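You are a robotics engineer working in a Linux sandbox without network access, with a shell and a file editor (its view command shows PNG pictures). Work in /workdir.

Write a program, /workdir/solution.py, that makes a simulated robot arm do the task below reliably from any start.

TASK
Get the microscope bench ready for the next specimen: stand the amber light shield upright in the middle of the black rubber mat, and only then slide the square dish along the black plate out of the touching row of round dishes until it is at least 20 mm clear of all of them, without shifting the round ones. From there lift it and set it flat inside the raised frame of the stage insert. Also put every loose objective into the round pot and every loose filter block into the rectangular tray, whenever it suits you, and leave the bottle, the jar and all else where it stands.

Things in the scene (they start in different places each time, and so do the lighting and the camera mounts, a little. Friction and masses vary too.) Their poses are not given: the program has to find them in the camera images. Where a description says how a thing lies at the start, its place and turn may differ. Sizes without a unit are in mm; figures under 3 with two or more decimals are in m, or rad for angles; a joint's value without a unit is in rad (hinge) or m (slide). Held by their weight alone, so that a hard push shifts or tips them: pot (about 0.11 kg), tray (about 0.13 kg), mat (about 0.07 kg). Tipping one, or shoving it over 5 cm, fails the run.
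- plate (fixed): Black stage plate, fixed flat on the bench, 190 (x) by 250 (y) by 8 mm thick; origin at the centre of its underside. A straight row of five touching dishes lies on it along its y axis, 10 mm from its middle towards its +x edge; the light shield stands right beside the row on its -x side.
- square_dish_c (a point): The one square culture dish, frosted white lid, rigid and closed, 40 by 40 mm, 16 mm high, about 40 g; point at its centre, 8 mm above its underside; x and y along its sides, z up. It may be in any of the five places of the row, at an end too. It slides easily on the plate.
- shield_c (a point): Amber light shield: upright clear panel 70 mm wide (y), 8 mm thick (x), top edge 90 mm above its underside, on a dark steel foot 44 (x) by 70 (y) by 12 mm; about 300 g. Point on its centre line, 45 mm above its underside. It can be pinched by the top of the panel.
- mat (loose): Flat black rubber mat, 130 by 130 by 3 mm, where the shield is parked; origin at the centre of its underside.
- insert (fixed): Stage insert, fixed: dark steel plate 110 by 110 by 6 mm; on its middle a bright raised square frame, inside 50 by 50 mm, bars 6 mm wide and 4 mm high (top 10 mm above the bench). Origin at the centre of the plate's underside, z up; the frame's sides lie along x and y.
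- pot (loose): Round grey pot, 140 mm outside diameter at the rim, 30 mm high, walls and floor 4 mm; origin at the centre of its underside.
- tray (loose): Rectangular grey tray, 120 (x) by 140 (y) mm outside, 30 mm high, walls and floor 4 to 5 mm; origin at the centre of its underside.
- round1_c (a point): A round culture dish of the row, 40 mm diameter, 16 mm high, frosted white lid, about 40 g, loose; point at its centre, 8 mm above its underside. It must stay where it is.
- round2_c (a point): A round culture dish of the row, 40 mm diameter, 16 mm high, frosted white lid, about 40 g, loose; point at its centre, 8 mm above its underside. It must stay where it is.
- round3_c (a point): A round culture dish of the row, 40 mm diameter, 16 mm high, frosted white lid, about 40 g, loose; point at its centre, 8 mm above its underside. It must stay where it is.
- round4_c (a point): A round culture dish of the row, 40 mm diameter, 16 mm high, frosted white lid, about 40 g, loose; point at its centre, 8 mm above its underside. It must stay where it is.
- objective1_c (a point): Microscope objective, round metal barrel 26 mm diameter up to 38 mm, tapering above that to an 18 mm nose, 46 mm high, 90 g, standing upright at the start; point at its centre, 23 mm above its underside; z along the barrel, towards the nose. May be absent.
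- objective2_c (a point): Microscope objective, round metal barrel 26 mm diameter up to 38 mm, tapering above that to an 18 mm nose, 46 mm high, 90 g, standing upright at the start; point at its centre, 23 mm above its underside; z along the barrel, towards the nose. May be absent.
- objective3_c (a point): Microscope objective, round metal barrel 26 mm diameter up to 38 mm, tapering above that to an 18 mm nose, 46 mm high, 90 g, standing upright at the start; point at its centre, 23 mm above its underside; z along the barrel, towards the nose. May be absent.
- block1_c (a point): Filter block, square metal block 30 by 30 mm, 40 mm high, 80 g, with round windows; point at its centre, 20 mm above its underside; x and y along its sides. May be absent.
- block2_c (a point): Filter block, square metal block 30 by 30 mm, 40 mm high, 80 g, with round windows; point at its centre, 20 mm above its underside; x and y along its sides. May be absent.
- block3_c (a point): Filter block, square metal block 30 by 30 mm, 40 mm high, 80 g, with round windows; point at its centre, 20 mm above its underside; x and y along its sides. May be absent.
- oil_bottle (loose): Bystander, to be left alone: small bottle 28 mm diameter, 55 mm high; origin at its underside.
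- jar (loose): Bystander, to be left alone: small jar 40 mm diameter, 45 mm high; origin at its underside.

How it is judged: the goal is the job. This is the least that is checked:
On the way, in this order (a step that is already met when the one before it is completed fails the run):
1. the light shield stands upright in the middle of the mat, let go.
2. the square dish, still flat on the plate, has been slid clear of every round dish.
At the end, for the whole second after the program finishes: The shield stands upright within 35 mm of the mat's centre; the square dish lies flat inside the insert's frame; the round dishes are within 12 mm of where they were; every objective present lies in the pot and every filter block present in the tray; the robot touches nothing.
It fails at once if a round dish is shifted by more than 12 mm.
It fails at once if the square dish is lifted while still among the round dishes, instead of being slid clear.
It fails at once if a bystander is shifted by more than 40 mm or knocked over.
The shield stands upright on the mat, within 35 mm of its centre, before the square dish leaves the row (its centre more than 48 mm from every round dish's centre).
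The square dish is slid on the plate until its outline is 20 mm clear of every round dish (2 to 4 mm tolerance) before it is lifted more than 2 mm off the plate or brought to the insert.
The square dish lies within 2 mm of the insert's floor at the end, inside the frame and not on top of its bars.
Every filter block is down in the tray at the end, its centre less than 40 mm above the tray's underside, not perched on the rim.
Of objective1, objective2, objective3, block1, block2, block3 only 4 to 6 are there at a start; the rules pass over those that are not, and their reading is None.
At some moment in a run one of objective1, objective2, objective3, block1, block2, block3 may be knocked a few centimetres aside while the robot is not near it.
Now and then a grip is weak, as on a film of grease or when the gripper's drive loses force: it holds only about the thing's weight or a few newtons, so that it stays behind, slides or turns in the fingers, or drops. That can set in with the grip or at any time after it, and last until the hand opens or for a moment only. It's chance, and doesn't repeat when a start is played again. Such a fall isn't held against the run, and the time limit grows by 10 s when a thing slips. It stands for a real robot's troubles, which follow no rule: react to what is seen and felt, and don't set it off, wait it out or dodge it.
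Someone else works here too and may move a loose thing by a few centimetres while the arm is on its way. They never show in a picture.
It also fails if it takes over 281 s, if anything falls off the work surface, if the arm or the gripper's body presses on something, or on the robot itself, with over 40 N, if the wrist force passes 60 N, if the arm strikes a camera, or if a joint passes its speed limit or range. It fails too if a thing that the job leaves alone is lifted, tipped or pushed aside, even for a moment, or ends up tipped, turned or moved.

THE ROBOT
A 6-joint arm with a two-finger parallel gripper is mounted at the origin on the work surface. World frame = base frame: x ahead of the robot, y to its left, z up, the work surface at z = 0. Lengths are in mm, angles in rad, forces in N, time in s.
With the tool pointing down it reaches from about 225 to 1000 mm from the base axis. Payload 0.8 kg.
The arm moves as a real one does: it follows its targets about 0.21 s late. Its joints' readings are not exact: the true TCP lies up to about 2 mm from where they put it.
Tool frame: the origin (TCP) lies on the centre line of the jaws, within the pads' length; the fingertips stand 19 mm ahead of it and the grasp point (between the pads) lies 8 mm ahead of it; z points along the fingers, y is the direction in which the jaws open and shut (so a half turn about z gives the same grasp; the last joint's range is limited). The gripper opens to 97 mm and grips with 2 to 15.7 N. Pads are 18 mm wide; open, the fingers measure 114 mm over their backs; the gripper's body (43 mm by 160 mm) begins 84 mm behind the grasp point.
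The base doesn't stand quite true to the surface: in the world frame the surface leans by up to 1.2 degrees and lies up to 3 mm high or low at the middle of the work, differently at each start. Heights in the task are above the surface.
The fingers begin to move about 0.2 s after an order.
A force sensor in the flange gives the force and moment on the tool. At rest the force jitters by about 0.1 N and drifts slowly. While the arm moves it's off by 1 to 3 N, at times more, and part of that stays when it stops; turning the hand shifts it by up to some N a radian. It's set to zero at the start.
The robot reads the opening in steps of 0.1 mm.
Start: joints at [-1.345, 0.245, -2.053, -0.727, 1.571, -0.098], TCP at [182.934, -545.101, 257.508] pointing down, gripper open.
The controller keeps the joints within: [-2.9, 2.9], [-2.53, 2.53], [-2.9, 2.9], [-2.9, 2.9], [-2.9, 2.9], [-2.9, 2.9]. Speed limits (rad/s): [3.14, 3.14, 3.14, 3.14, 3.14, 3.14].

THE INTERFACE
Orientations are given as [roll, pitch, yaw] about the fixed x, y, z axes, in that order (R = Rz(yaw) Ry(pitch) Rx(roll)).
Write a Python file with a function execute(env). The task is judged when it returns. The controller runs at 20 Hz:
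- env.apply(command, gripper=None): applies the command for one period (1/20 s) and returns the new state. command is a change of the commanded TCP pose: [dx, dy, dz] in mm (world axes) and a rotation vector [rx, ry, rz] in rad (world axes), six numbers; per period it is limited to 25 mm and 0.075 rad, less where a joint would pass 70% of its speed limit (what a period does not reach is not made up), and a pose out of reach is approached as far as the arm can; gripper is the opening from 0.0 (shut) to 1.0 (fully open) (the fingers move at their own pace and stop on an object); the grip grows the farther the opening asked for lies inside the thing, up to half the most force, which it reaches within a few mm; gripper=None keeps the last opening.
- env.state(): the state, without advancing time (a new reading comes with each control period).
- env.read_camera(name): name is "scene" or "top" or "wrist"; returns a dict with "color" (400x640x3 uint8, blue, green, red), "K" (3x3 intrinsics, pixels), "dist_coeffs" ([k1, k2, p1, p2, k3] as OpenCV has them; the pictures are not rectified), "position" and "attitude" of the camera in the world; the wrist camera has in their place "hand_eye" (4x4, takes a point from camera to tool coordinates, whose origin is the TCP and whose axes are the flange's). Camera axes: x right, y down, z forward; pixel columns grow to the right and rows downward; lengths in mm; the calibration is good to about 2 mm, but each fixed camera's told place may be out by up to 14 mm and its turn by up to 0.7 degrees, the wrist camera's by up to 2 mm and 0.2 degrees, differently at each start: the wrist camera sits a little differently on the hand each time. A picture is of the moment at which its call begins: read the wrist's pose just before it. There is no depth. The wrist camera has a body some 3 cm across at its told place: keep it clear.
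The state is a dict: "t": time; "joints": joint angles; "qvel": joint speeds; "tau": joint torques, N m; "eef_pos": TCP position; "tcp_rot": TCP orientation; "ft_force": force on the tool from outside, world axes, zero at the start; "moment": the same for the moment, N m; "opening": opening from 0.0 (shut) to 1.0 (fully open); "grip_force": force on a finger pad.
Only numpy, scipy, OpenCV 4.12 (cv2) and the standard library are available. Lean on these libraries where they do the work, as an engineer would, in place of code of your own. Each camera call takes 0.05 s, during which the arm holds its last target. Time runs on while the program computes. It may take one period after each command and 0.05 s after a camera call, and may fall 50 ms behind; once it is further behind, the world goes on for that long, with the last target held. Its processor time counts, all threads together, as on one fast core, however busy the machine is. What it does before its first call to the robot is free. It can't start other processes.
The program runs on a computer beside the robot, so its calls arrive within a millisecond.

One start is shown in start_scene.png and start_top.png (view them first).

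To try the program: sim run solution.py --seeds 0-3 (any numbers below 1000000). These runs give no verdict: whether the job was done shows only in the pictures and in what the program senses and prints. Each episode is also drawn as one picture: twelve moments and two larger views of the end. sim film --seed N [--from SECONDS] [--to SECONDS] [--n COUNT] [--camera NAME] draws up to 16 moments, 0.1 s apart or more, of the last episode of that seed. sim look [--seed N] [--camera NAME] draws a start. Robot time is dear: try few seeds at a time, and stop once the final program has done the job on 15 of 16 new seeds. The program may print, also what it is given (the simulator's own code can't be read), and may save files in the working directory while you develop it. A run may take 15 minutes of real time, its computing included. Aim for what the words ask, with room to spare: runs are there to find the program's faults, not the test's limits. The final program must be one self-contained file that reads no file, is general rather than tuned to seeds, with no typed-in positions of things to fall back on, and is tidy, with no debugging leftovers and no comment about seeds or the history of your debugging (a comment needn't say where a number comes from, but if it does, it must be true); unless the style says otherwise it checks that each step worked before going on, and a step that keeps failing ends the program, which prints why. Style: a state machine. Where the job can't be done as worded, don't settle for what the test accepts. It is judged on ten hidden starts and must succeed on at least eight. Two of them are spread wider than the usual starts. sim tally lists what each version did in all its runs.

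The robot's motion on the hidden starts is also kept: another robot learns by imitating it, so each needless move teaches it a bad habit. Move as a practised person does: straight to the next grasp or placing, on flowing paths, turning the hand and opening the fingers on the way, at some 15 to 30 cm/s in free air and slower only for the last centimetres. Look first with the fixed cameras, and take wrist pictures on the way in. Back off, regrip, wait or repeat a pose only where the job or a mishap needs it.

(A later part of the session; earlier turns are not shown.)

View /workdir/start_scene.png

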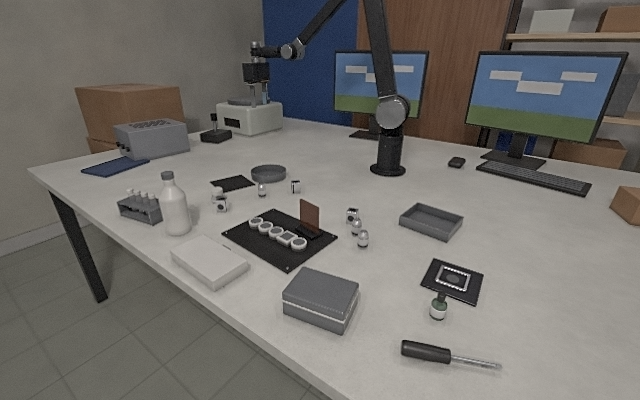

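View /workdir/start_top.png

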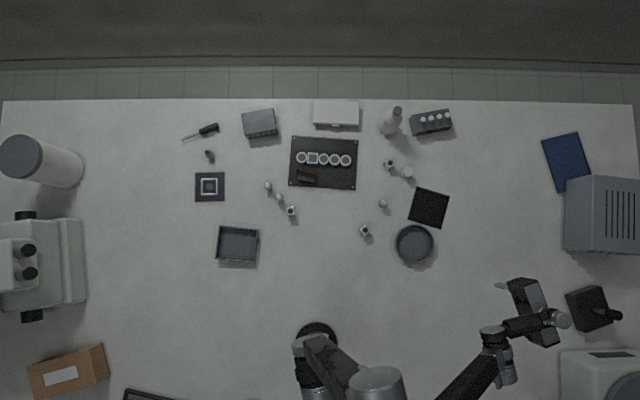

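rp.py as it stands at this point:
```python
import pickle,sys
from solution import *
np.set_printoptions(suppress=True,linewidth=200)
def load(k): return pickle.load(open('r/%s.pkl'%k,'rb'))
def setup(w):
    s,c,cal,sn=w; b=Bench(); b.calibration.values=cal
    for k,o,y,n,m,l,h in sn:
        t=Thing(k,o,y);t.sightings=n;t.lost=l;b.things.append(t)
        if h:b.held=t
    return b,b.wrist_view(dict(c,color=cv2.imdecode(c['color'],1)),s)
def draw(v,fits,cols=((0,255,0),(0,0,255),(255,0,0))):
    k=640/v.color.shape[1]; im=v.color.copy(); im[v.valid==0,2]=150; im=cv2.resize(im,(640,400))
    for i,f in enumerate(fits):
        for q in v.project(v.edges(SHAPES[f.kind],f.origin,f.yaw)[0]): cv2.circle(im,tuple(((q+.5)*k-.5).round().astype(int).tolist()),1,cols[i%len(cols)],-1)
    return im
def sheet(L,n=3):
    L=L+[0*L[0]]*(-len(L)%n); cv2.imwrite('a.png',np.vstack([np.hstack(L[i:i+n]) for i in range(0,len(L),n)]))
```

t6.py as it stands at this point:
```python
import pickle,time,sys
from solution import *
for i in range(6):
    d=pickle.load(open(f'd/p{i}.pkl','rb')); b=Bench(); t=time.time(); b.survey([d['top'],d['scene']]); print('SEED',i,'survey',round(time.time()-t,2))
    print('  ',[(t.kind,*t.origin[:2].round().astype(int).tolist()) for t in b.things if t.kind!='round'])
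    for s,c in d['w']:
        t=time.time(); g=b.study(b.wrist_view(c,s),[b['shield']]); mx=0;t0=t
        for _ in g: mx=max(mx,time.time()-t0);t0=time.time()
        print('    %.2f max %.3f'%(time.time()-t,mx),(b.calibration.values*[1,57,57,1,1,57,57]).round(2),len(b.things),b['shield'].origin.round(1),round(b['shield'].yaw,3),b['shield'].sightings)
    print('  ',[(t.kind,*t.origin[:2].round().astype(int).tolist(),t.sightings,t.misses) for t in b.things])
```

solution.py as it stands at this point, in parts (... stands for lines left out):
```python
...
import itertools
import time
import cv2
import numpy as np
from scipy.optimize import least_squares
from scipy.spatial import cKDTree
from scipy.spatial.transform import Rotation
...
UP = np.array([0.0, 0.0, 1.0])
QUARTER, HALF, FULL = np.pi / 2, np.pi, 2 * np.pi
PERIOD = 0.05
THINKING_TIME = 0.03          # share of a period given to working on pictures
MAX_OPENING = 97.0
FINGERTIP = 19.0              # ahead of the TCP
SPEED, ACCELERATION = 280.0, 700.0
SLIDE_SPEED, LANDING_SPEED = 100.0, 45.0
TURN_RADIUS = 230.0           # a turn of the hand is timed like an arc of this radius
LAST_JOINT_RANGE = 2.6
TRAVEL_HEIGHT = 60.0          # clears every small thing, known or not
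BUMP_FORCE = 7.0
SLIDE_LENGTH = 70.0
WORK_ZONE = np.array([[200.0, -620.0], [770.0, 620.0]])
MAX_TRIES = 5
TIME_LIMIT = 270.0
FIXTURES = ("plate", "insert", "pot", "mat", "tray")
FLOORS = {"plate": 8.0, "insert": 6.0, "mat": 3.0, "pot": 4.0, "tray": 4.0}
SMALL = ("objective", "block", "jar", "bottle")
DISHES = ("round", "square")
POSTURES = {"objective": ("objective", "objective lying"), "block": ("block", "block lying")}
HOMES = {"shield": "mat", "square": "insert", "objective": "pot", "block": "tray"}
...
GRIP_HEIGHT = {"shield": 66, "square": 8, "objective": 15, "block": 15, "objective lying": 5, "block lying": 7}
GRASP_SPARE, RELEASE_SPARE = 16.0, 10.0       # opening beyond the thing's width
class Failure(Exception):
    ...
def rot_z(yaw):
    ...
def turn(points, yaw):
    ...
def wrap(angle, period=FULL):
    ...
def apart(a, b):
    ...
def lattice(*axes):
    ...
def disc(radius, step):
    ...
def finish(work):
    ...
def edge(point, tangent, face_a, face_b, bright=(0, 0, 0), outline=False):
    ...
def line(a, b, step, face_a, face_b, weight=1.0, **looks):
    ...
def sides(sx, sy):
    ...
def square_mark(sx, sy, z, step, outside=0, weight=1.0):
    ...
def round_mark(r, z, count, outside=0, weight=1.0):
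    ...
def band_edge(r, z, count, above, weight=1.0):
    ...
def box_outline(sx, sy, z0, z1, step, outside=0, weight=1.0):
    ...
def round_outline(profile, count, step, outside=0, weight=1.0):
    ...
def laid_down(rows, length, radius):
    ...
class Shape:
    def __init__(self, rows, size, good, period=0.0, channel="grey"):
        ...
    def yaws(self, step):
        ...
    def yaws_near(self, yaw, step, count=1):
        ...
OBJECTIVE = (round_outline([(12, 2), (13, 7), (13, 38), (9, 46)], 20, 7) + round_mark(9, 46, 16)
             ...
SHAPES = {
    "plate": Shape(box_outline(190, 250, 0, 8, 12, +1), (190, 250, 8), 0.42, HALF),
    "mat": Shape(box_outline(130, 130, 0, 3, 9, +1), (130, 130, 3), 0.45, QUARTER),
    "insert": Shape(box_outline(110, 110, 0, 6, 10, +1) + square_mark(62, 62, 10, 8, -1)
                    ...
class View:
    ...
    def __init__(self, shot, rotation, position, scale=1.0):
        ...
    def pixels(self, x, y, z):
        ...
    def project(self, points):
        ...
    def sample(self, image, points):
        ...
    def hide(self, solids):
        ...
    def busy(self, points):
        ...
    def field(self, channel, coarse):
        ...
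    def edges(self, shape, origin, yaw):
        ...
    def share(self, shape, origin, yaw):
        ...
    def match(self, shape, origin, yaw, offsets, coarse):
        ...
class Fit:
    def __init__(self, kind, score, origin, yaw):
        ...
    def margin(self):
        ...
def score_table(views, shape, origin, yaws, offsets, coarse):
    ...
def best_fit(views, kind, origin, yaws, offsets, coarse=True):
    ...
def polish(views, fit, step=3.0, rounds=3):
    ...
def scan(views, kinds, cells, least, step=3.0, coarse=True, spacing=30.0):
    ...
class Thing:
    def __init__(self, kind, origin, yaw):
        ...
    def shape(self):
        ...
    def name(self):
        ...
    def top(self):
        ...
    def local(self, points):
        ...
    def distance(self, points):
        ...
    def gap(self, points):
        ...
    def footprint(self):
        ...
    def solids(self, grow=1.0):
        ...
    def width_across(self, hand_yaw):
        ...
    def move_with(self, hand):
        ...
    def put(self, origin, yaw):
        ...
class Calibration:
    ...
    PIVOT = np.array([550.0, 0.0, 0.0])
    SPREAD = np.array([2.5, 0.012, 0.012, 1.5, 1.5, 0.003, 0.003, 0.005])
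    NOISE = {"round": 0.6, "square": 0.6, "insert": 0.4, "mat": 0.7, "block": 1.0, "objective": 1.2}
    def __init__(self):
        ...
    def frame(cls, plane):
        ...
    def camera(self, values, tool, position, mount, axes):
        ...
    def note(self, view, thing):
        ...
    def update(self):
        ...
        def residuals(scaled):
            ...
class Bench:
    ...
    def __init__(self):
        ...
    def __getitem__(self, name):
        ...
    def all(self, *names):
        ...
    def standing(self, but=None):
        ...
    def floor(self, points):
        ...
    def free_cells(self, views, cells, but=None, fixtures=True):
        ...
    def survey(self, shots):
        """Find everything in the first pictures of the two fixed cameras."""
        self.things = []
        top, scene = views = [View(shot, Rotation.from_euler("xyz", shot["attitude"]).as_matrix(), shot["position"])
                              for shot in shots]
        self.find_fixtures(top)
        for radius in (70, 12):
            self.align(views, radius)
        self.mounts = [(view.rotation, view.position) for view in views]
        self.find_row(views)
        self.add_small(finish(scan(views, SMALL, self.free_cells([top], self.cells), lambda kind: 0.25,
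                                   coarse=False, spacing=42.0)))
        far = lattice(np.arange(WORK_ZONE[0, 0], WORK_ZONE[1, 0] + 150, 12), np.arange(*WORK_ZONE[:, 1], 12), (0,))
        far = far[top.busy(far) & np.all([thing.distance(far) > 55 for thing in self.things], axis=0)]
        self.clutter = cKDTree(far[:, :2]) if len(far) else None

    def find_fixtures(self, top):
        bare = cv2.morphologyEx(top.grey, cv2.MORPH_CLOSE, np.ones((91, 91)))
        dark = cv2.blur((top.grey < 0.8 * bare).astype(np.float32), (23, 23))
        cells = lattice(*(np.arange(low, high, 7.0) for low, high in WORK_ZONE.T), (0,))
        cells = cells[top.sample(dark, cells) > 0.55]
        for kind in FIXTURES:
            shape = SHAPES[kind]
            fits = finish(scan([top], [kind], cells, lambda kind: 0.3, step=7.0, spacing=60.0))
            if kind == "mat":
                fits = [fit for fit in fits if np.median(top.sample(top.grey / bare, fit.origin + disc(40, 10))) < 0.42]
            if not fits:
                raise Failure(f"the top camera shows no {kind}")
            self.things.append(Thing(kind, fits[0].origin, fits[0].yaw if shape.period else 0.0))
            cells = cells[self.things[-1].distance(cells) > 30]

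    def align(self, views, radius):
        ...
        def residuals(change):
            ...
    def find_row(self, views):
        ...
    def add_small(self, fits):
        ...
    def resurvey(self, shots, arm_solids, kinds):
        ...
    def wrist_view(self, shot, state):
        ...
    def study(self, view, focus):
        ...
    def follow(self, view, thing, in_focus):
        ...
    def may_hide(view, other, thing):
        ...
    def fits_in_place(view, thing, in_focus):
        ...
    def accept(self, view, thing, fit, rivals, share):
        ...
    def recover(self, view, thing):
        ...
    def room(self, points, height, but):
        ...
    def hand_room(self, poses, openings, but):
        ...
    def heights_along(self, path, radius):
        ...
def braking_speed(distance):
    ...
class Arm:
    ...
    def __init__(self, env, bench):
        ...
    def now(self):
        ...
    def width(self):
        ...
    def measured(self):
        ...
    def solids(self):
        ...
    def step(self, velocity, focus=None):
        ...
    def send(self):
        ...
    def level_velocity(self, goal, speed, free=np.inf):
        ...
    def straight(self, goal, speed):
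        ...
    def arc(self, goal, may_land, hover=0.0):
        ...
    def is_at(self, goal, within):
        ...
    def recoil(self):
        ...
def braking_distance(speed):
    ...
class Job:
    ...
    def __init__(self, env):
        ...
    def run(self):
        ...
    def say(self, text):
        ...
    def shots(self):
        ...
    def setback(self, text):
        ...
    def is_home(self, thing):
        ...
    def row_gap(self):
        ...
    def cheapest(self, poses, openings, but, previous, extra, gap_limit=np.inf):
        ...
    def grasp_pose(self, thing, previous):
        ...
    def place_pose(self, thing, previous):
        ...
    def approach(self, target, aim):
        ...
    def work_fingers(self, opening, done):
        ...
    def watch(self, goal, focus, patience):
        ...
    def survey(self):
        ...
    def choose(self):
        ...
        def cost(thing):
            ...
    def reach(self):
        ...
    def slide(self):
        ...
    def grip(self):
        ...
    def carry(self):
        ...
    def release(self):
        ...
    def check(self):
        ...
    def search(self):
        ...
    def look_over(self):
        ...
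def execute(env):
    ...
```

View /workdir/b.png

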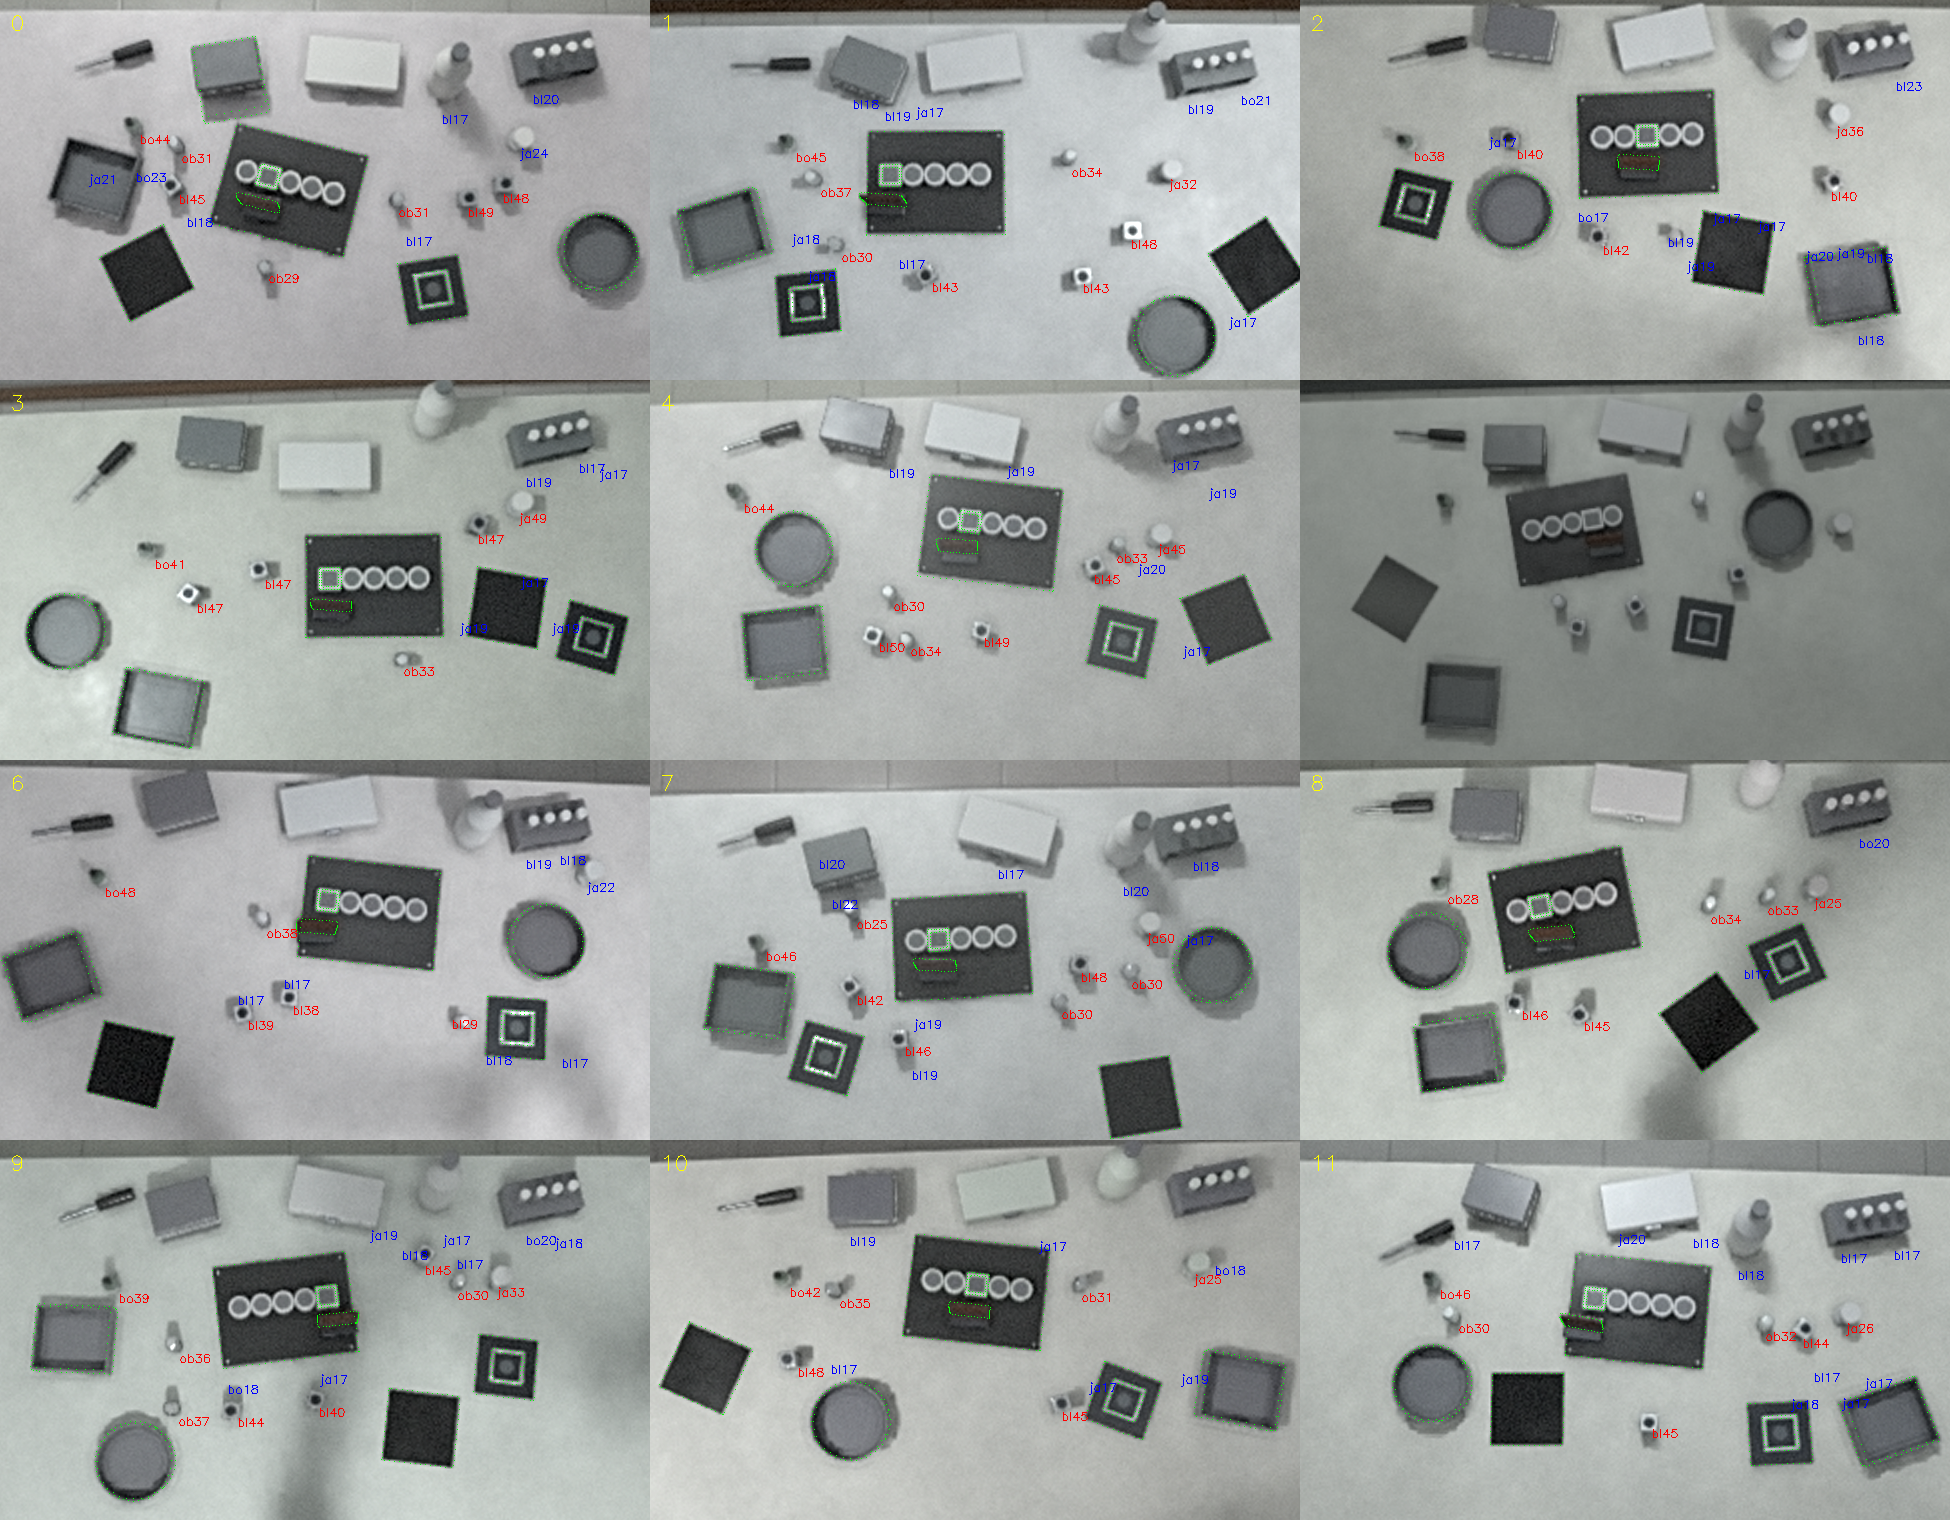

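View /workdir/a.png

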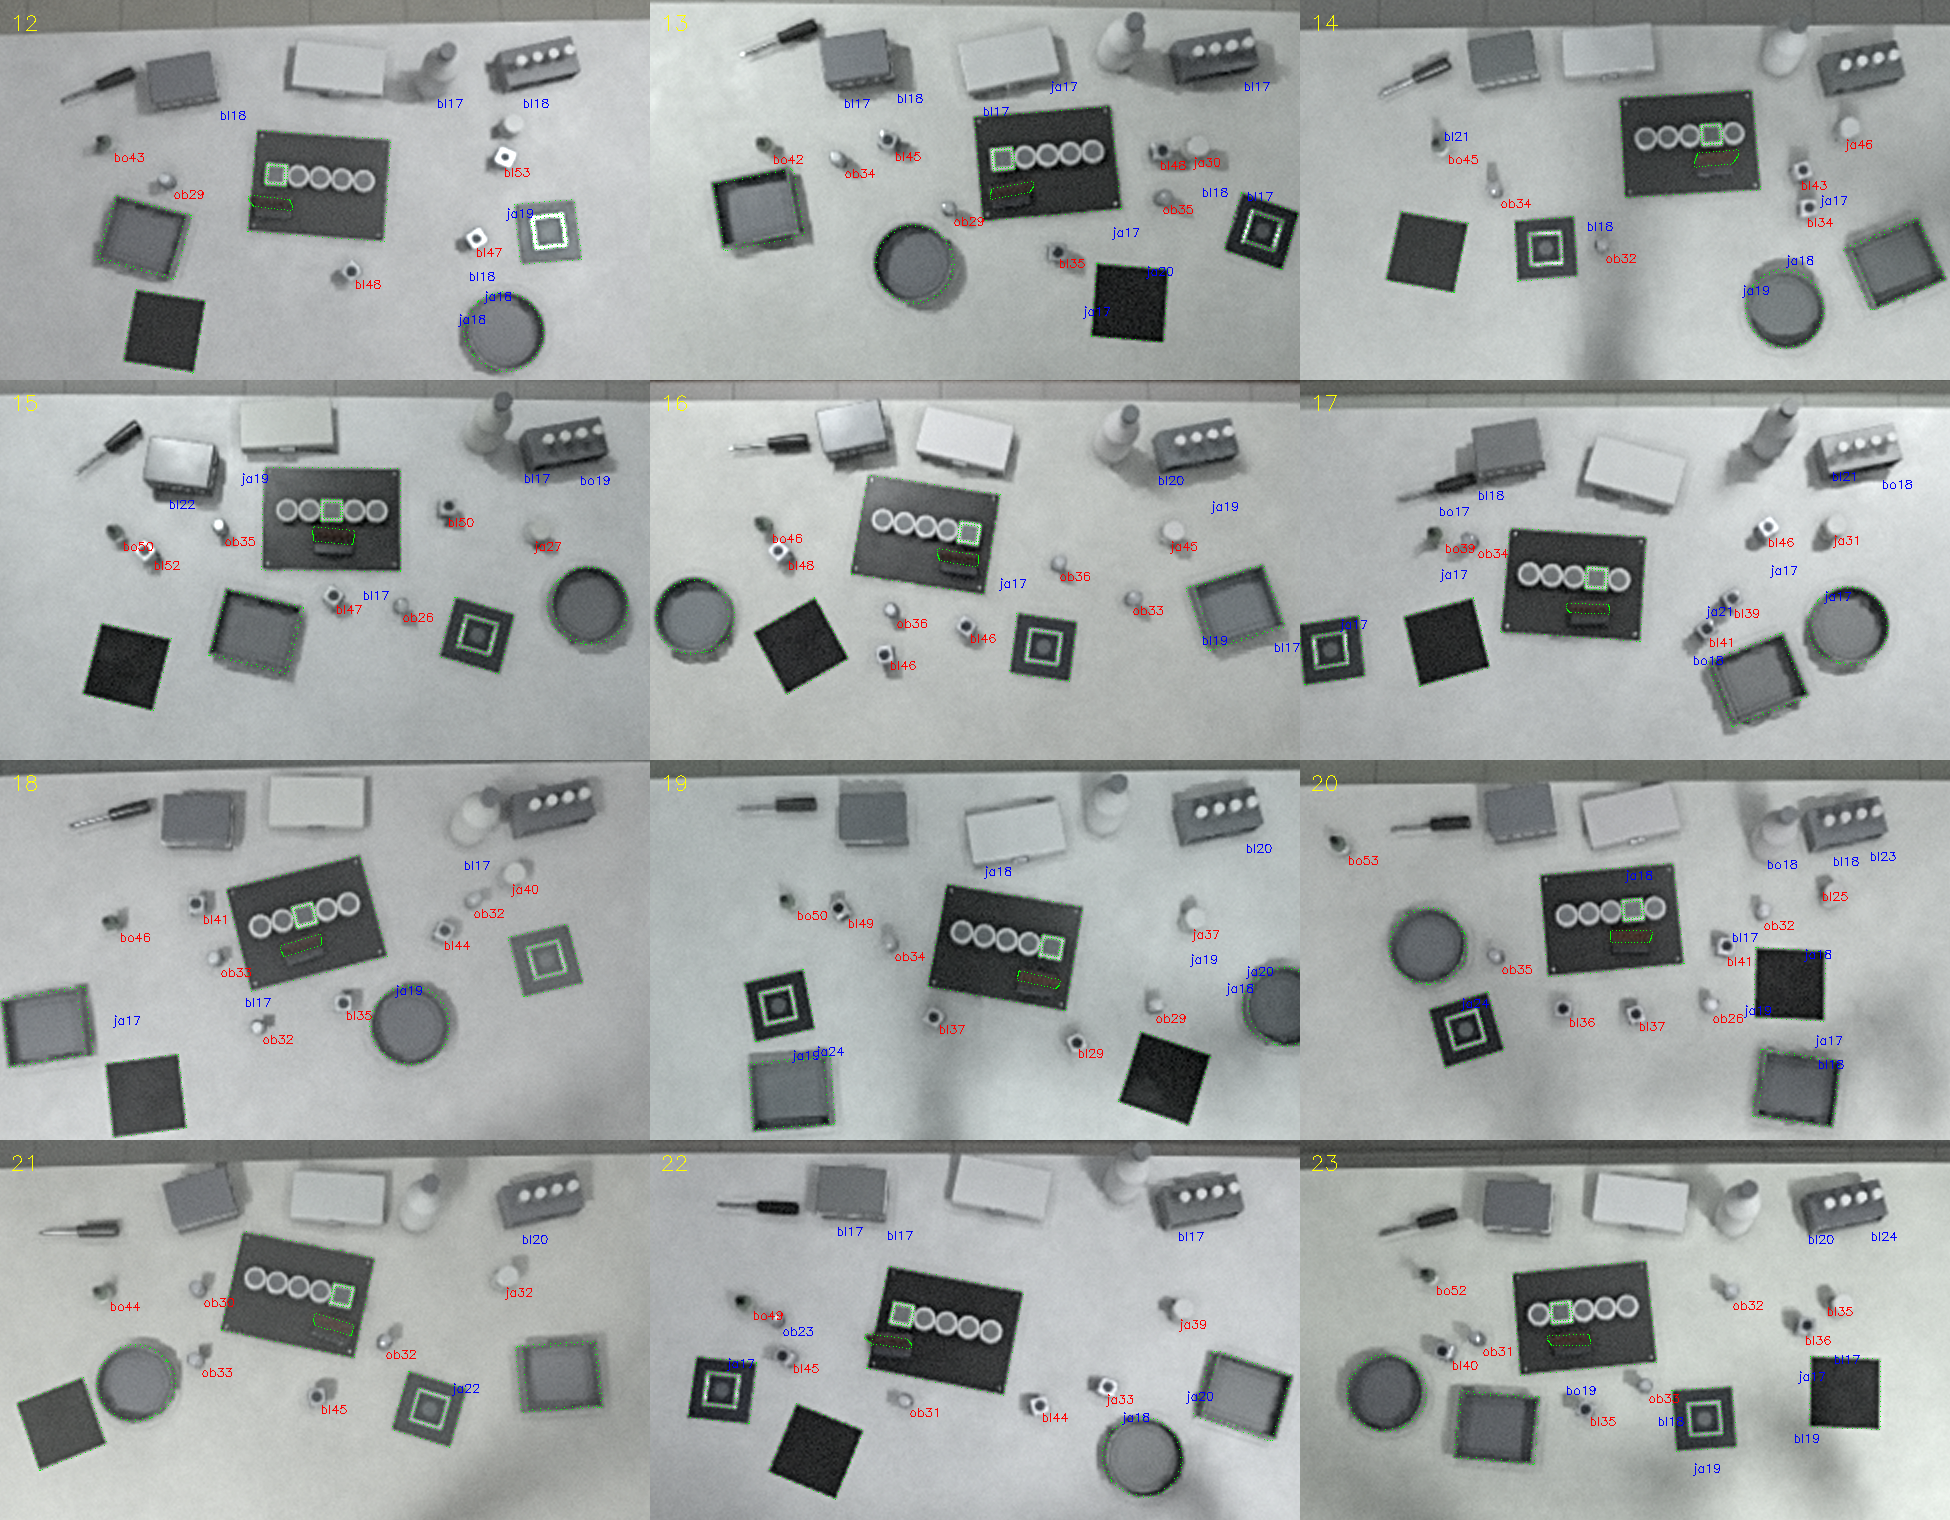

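```bash
cd /workdir; python3 - <<'E'
s=open('solution.py').read()
def rep(a,b):
    global s
    assert s.count(a)==1,a
    s=s.replace(a,b)
rep('''        self.find_fixtures(top)
        for radius in (70, 12):
            self.align(views, radius)
''','''        self.find_fixtures([top], ("plate", "insert", "mat", "pot"))
        self.align(views, 70)
        self.find_fixtures(views, ("tray",))      # from above alone, a closed box may pass for it
        self.align(views, 12)
''')
a=s.index('    def find_fixtures'); b=s.index('    def align')
s=s[:a]+'''    def find_fixtures(self, views, kinds):
        top = views[0]
        bare = cv2.morphologyEx(top.grey, cv2.MORPH_CLOSE, np.ones((91, 91)))
        dark = cv2.blur((top.grey < 0.9 * bare).astype(np.float32), (23, 23))
        cells = lattice(*(np.arange(low, high, 7.0) for low, high in WORK_ZONE.T), (0,))
        cells = cells[top.sample(dark, cells) > 0.55]
        for kind in kinds:
            for thing in self.things:
                cells = cells[thing.distance(cells) > 30]
            fits = finish(scan(views, [kind], cells, lambda kind: 0.3, step=7.0, spacing=60.0))
            if not fits:
                raise Failure(f"the fixed cameras show no {kind}")
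            self.things.append(Thing(kind, fits[0].origin, fits[0].yaw))

'''+s[b:]
rep("top, scene = views =","views =");rep("        self.find_fixtures([top], (","        top = views[0]\n        self.find_fixtures([top], (")
open('solution.py','w').write(s)
E
cat > t11.py <<'E'
from rp import *
import glob,solution
orig=solution.scan;OUT=[]
def sc(views,kinds,cells,least,**k):
    if kinds==SMALL:
        r=yield from orig(views,kinds,cells,lambda k:.17,**k); sc.r=r; sc.v=views
        return []
    r=yield from orig(views,kinds,cells,least,**k); sc.fx.append([round(x.score,2) for x in r[:2]]); return r
solution.scan=sc
F=[pickle.load(open(f,'rb')) for f in sorted(glob.glob('f/*.pkl'))]+[[d['top'],d['scene']] for d in (pickle.load(open(f'd/p{i}.pkl','rb')) for i in range(6))]
L=[]
for i,sh in enumerate(F):
    b=Bench();sc.fx=[];t=time.time();b.survey(sh);print(i,sc.fx,round(time.time()-t,1))
    for j,r in enumerate(sc.r):
        if .17<r.score<.345 and (r.score>.225 or i==2):
            c=[cv2.resize(cv2.getRectSubPix(v.color,(28,28),tuple(v.project(r.origin+22*UP))),(84,84),interpolation=cv2.INTER_CUBIC) for v in sc.v]
            im=cv2.convertScaleAbs(np.hstack(c),alpha=1.3);cv2.putText(im,'%d.%d %s%d'%(i,j,r.kind[:2],r.score*100),(0,10),0,.4,(0,0,255));L.append(im)
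    for v in sc.v: v.fields={}
    OUT.append((sh,b.mounts,[(t.kind,t.origin,t.yaw) for t in b.things],[(r.kind,r.score,r.origin) for r in sc.r]))
pickle.dump(OUT,open('fx.pkl','wb'));sheet(L,10)
E
python3 t11.py
```

View /workdir/a.png

```text
0 [[0.84, 0.35], [0.77], [0.83, 0.6], [0.6, 0.44], [0.58, 0.44]] 1.8
1 [[0.84, 0.37], [0.76], [0.8, 0.68], [0.61, 0.36], [0.67]] 1.7
2 [[0.86, 0.38], [0.73], [0.82, 0.51], [0.7], [0.62]] 1.9
3 [[0.83, 0.41], [0.74], [0.78, 0.48], [0.65], [0.69]] 1.6
4 [[0.84, 0.37], [0.75], [0.83, 0.42], [0.64], [0.48]] 1.7
5 [[0.84, 0.37], [0.78], [0.81, 0.6], [0.66, 0.46], [0.71, 0.32]] 1.6
6 [[0.81, 0.37], [0.77], [0.78, 0.59], [0.59, 0.45], [0.52]] 2.0
7 [[0.84, 0.4], [0.77], [0.84, 0.55], [0.63, 0.36], [0.64, 0.34]] 1.8
8 [[0.85, 0.37], [0.75, 0.36], [0.78, 0.45], [0.6, 0.32], [0.58, 0.34]] 1.8
9 [[0.79, 0.42], [0.75], [0.83, 0.48], [0.64, 0.37], [0.58]] 2.0
10 [[0.87, 0.38], [0.77], [0.86, 0.63], [0.52, 0.42], [0.68, 0.34]] 1.4
11 [[0.8, 0.34], [0.79], [0.87, 0.51], [0.64, 0.33], [0.69, 0.31]] 1.6
12 [[0.85, 0.39], [0.75], [0.86, 0.54], [0.57, 0.35], [0.56]] 1.4
13 [[0.86, 0.41], [0.73], [0.86, 0.51], [0.58, 0.42], [0.47, 0.43]] 1.7
14 [[0.85, 0.43], [0.77], [0.85, 0.57], [0.62, 0.34], [0.7]] 1.8
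15 [[0.85, 0.37], [0.75], [0.84, 0.51], [0.7, 0.39], [0.6, 0.41]] 1.3
16 [[0.84, 0.37], [0.78], [0.85, 0.55], [0.57, 0.34], [0.48]] 1.4
17 [[0.87, 0.39], [0.76], [0.85, 0.5], [0.6, 0.33], [0.4]] 1.4
18 [[0.85, 0.41], [0.74], [0.86, 0.53], [0.69, 0.38], [0.66, 0.35]] 1.5
19 [[0.86, 0.4], [0.78], [0.81, 0.52], [0.69, 0.34], [0.66]] 1.8
20 [[0.81, 0.37], [0.76], [0.83, 0.52], [0.7, 0.33], [0.59]] 1.9
21 [[0.84, 0.38], [0.77], [0.81, 0.55], [0.63, 0.41], [0.59]] 1.6
22 [[0.79, 0.37], [0.76], [0.82, 0.44], [0.6], [0.72]] 1.6
23 [[0.86, 0.38], [0.79], [0.89, 0.56], [0.71, 0.37], [0.66]] 2.0
24 [[0.86, 0.4], [0.75], [0.87, 0.61], [0.66], [0.61]] 1.8
25 [[0.8, 0.4], [0.79], [0.8, 0.56], [0.63, 0.37], [0.63]] 1.6
26 [[0.87, 0.37], [0.74], [0.84, 0.61], [0.58, 0.33], [0.52]] 2.0
27 [[0.85, 0.41], [0.75], [0.88, 0.63], [0.52, 0.42], [0.35]] 1.7
28 [[0.8, 0.37], [0.77], [0.82, 0.5], [0.73], [0.63]] 1.9
29 [[0.84, 0.4], [0.75], [0.84, 0.61], [0.61, 0.39], [0.6]] 1.4
```

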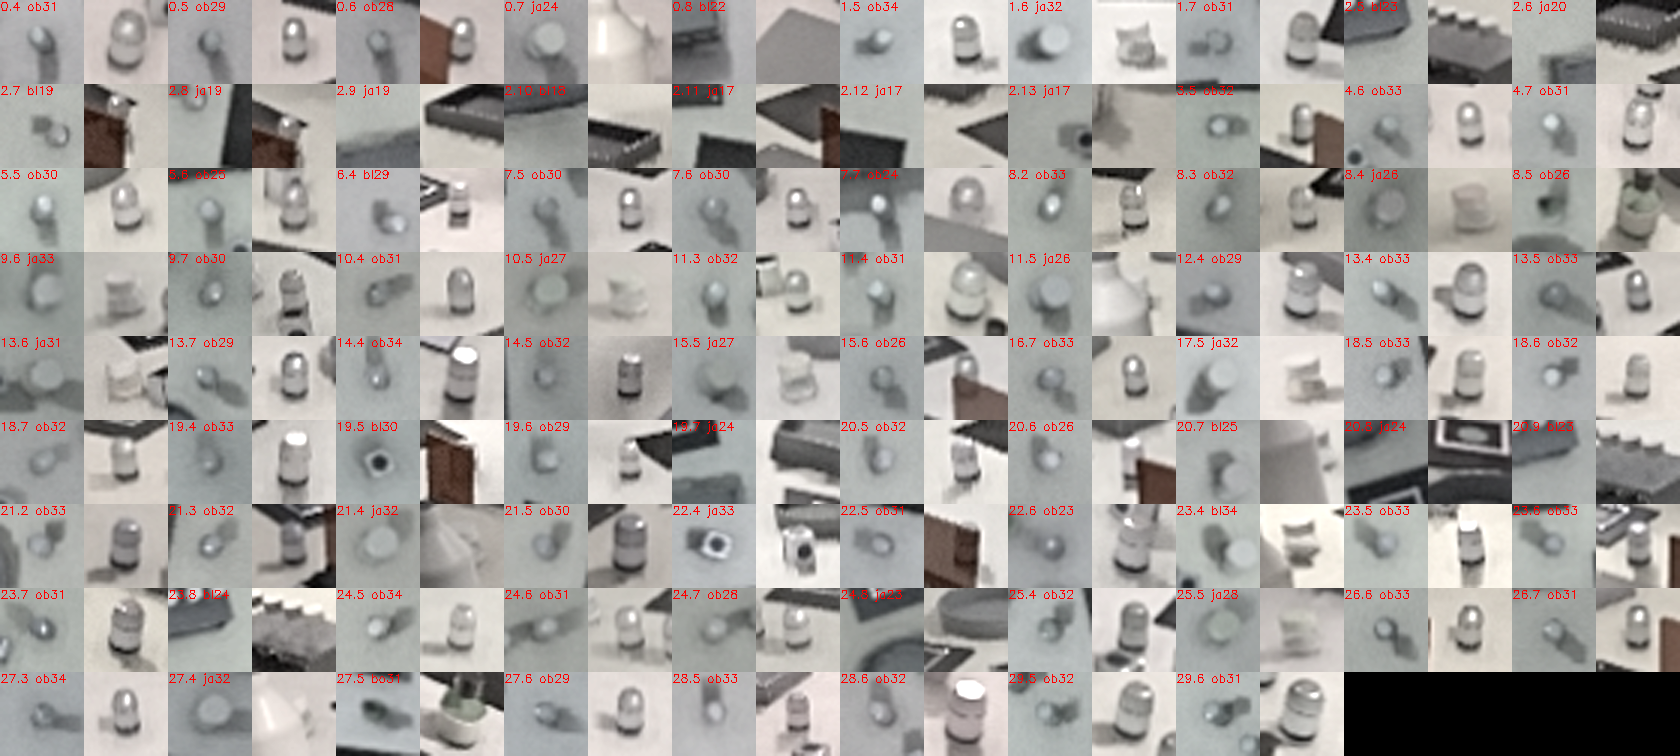

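```bash
cd /workdir; cat > t12.py <<'E'
from rp import *
import solution
from multiprocessing import Pool
OUT=pickle.load(open('fx.pkl','rb'))
fix={(2,7):'objective',(6,4):'objective',(8,5):'bottle',(20,7):'jar',(22,4):'block',(22,6):'objective',(23,4):'jar',(0,7):'jar',(7,7):'objective',(5,6):'objective'}
def truth(i): return [(fix.get((i,j),k),o) for j,(k,s,o) in enumerate(OUT[i][3]) if s>.255 or (i,j) in fix]
def run(a):
    i,opt=a; sh,m,th,_=OUT[i]; b=Bench(); b.things=[Thing(*t) for t in th]
    for k,rows in opt.get('models',{}).items(): o=SHAPES[k];SHAPES[k]=Shape(rows,o.size,o.good,o.period)
    v=[View(s,*mm) for s,mm in zip(sh,m)]
    if opt.get('up'):
        for x,s,mm in zip((0,1),sh,m):
            k=opt['up'];s=dict(s);K=s['K'].copy();K[:2,:2]*=k;K[:2,2]=(K[:2,2]+.5)*k-.5;s['K']=K;s['color']=cv2.resize(s['color'],None,fx=k,fy=k,interpolation=cv2.INTER_CUBIC);v[x]=View(s,*mm)
    cells=b.free_cells([View(sh[0],*m[0])],b.cells)
    if opt.get('hide'):
        v[0].hide([s for t in b.all(*FIXTURES) for s in t.solids(1.06)]); v[1].hide(b['shield'].solids())
    r=finish(scan(v,SMALL,cells,lambda k:.17,coarse=False,spacing=42.)); T=truth(i);res=[]
    for k,o in T:
        c=[f for f in r if apart(f.origin,o)<22]; res.append((k,c[0].kind if c else None,c[0].score if c else 0,i))
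    res+=[(None,f.kind,f.score,i) for f in r if all(apart(f.origin,o)>=22 for k,o in T)]
    return res
def ev(name,opt):
    with Pool(4) as p: R=sum(p.map(run,[(i,opt) for i in range(len(OUT))]),[])
    print('==',name)
    for k in SMALL: x=sorted(r[2] for r in R if r[0]==k);print('  ',k,np.round(x[:5],2),'med',np.median(x).round(2),'wrong',[(r[1],r[3]) for r in R if r[0]==k and r[1]!=k])
    print('   false',[(r[1][:2],round(r[2],2),r[3]) for r in sorted([r for r in R if r[0] is None],key=lambda r:-r[2])[:9]])
if __name__=='__main__':
  ev('base',{});ev('hide',{'hide':1});ev('up',{'hide':1,'up':1.5})
  ol=round_outline([(12, 2), (13, 7), (13, 38), (9, 46)], 20, 7)
  ev('ob2',{'hide':1,'models':{'objective':ol+round_mark(9.5,46,16,-1)+band_edge(13,12.5,16,1,1.5)+band_edge(13,4,16,-1,1)}})
  ev('ob3',{'hide':1,'models':{'objective':ol+round_mark(9,46,16,0,.5)+round_mark(9,46,16,-1,.5)+band_edge(13,12.5,16,1,1.5)+band_edge(13,5.5,16,-1,1)+ band_edge(13, 30, 16, -1, 0.25) + band_edge(13, 33, 16, +1, 0.25)}})
E
OMP_NUM_THREADS=1 python3 t12.py
```

```text
== base
   objective [0.2  0.24 0.24 0.25 0.26] med 0.33 wrong [('block', 2), ('block', 6)]
   block [0.3  0.34 0.35 0.35 0.35] med 0.45 wrong [('jar', 22)]
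   jar [0.24 0.26 0.26 0.27 0.27] med 0.35 wrong [('block', 20), ('block', 23)]
   bottle [0.26 0.31 0.39 0.39 0.4 ] med 0.46 wrong [('objective', 8)]
   false [('bl', 0.25, 23), ('ja', 0.25, 20), ('ja', 0.24, 19), ('ja', 0.23, 24), ('bl', 0.23, 20), ('bl', 0.23, 2), ('bl', 0.23, 0), ('bl', 0.22, 15), ('ja', 0.22, 21)]
== hide
   objective [0.24 0.24 0.25 0.25 0.25] med 0.33 wrong [('bottle', 2), ('block', 6)]
   block [0.34 0.35 0.36 0.36 0.37] med 0.45 wrong [('jar', 22)]
   jar [0.24 0.26 0.26 0.27 0.27] med 0.35 wrong [('block', 20), ('block', 23)]
   bottle [0.26 0.31 0.39 0.39 0.4 ] med 0.46 wrong [('objective', 8)]
   false [('bl', 0.29, 25), ('bl', 0.29, 26), ('bl', 0.27, 16), ('bl', 0.27, 25), ('bl', 0.26, 20), ('bo', 0.26, 23), ('bl', 0.25, 21), ('bl', 0.25, 10), ('bl', 0.25, 23)]
== up
   objective [0.   0.   0.25 0.25 0.27] med 0.35 wrong [(None, 2), (None, 6)]
   block [0.39 0.39 0.41 0.41 0.41] med 0.48 wrong []
   jar [0.25 0.26 0.26 0.26 0.26] med 0.35 wrong [('block', 20), ('block', 23)]
   bottle [0.26 0.34 0.38 0.4  0.42] med 0.47 wrong [('objective', 8)]
   false [('ob', 0.31, 6), ('bl', 0.3, 25), ('bl', 0.3, 16), ('bl', 0.29, 20), ('bl', 0.28, 14), ('bl', 0.28, 11), ('bl', 0.27, 20), ('bl', 0.27, 10), ('bl', 0.27, 25)]
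== ob2
   objective [0.   0.   0.2  0.25 0.25] med 0.32 wrong [('bottle', 2), (None, 6), ('bottle', 7), ('block', 13), (None, 15), ('block', 22), ('block', 26)]
   block [0.34 0.35 0.36 0.36 0.37] med 0.45 wrong [('jar', 22)]
   jar [0.24 0.26 0.26 0.27 0.27] med 0.35 wrong [('block', 20), ('block', 23)]
   bottle [0.26 0.31 0.39 0.39 0.4 ] med 0.46 wrong [('block', 8)]
   false [('ob', 0.31, 6), ('bl', 0.29, 25), ('bl', 0.29, 26), ('bl', 0.27, 16), ('bl', 0.27, 25), ('bl', 0.26, 20), ('bo', 0.26, 23), ('bl', 0.25, 21), ('bl', 0.25, 10)]
== ob3
   objective [0.2  0.21 0.25 0.25 0.27] med 0.32 wrong [('bottle', 2), ('block', 6), ('block', 22)]
   block [0.34 0.35 0.36 0.36 0.37] med 0.45 wrong [('jar', 22)]
   jar [0.24 0.26 0.26 0.27 0.27] med 0.35 wrong [('block', 20), ('block', 23)]
   bottle [0.26 0.31 0.39 0.39 0.4 ] med 0.46 wrong [('block', 8)]
   false [('bl', 0.29, 25), ('bl', 0.29, 26), ('bl', 0.27, 16), ('bl', 0.27, 25), ('bl', 0.26, 20), ('bo', 0.26, 23), ('bl', 0.25, 21), ('bl', 0.25, 10), ('bl', 0.25, 23)]
```

```bash
cd /workdir; sed -i "s/r=finish(scan(v,SMALL,cells,lambda k:.17,/r=finish(scan(v,SMALL,cells,lambda k:opt['th'][k],/; s/v\[0\].hide(\[s for t in b.all(\*FIXTURES) for s in t.solids(1.06)\]); //" t12.py
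cat > t13.py <<'E'
from t12 import *
ev('a',{'hide':1,'up':1.5,'th':dict(objective=.22,block=.33,jar=.24,bottle=.29)})
ev('b',{'hide':1,'up':1.3,'th':dict(objective=.22,block=.31,jar=.24,bottle=.28)})
ev('c',{'hide':0,'up':1.5,'th':dict(objective=.22,block=.33,jar=.24,bottle=.29)})
E
OMP_NUM_THREADS=1 python3 t13.py
```

```text
== a
   objective [0.   0.   0.25 0.25 0.27] med 0.35 wrong [(None, 2), (None, 6)]
   block [0.34 0.38 0.39 0.39 0.41] med 0.48 wrong [('objective', 19), ('jar', 22)]
   jar [0.   0.   0.26 0.26 0.26] med 0.35 wrong [(None, 20), (None, 23)]
   bottle [0.   0.26 0.34 0.38 0.4 ] med 0.46 wrong [('objective', 8), (None, 20)]
   false [('ob', 0.31, 6), ('ja', 0.28, 23), ('ja', 0.27, 28), ('ob', 0.26, 27), ('ob', 0.23, 2)]
== b
   objective [0.   0.   0.25 0.25 0.27] med 0.35 wrong [(None, 2), (None, 6)]
   block [0.34 0.37 0.38 0.39 0.39] med 0.47 wrong [('objective', 19), ('jar', 22)]
   jar [0.   0.   0.25 0.26 0.27] med 0.35 wrong [(None, 20), (None, 23)]
   bottle [0.   0.26 0.33 0.39 0.4 ] med 0.46 wrong [('objective', 8), (None, 20)]
   false [('ob', 0.29, 6), ('ja', 0.29, 23), ('ja', 0.26, 28), ('ja', 0.24, 20), ('ob', 0.24, 27), ('ob', 0.24, 2)]
== c
   objective [0.   0.   0.25 0.25 0.28] med 0.35 wrong [(None, 2), (None, 6)]
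   block [0.29 0.34 0.36 0.39 0.4 ] med 0.48 wrong [('objective', 19), ('jar', 22)]
   jar [0.   0.   0.26 0.26 0.26] med 0.35 wrong [(None, 20), (None, 23)]
   bottle [0.   0.26 0.34 0.38 0.4 ] med 0.46 wrong [('objective', 8), (None, 20)]
   false [('ob', 0.31, 6), ('ja', 0.28, 23), ('ob', 0.26, 27)]
```

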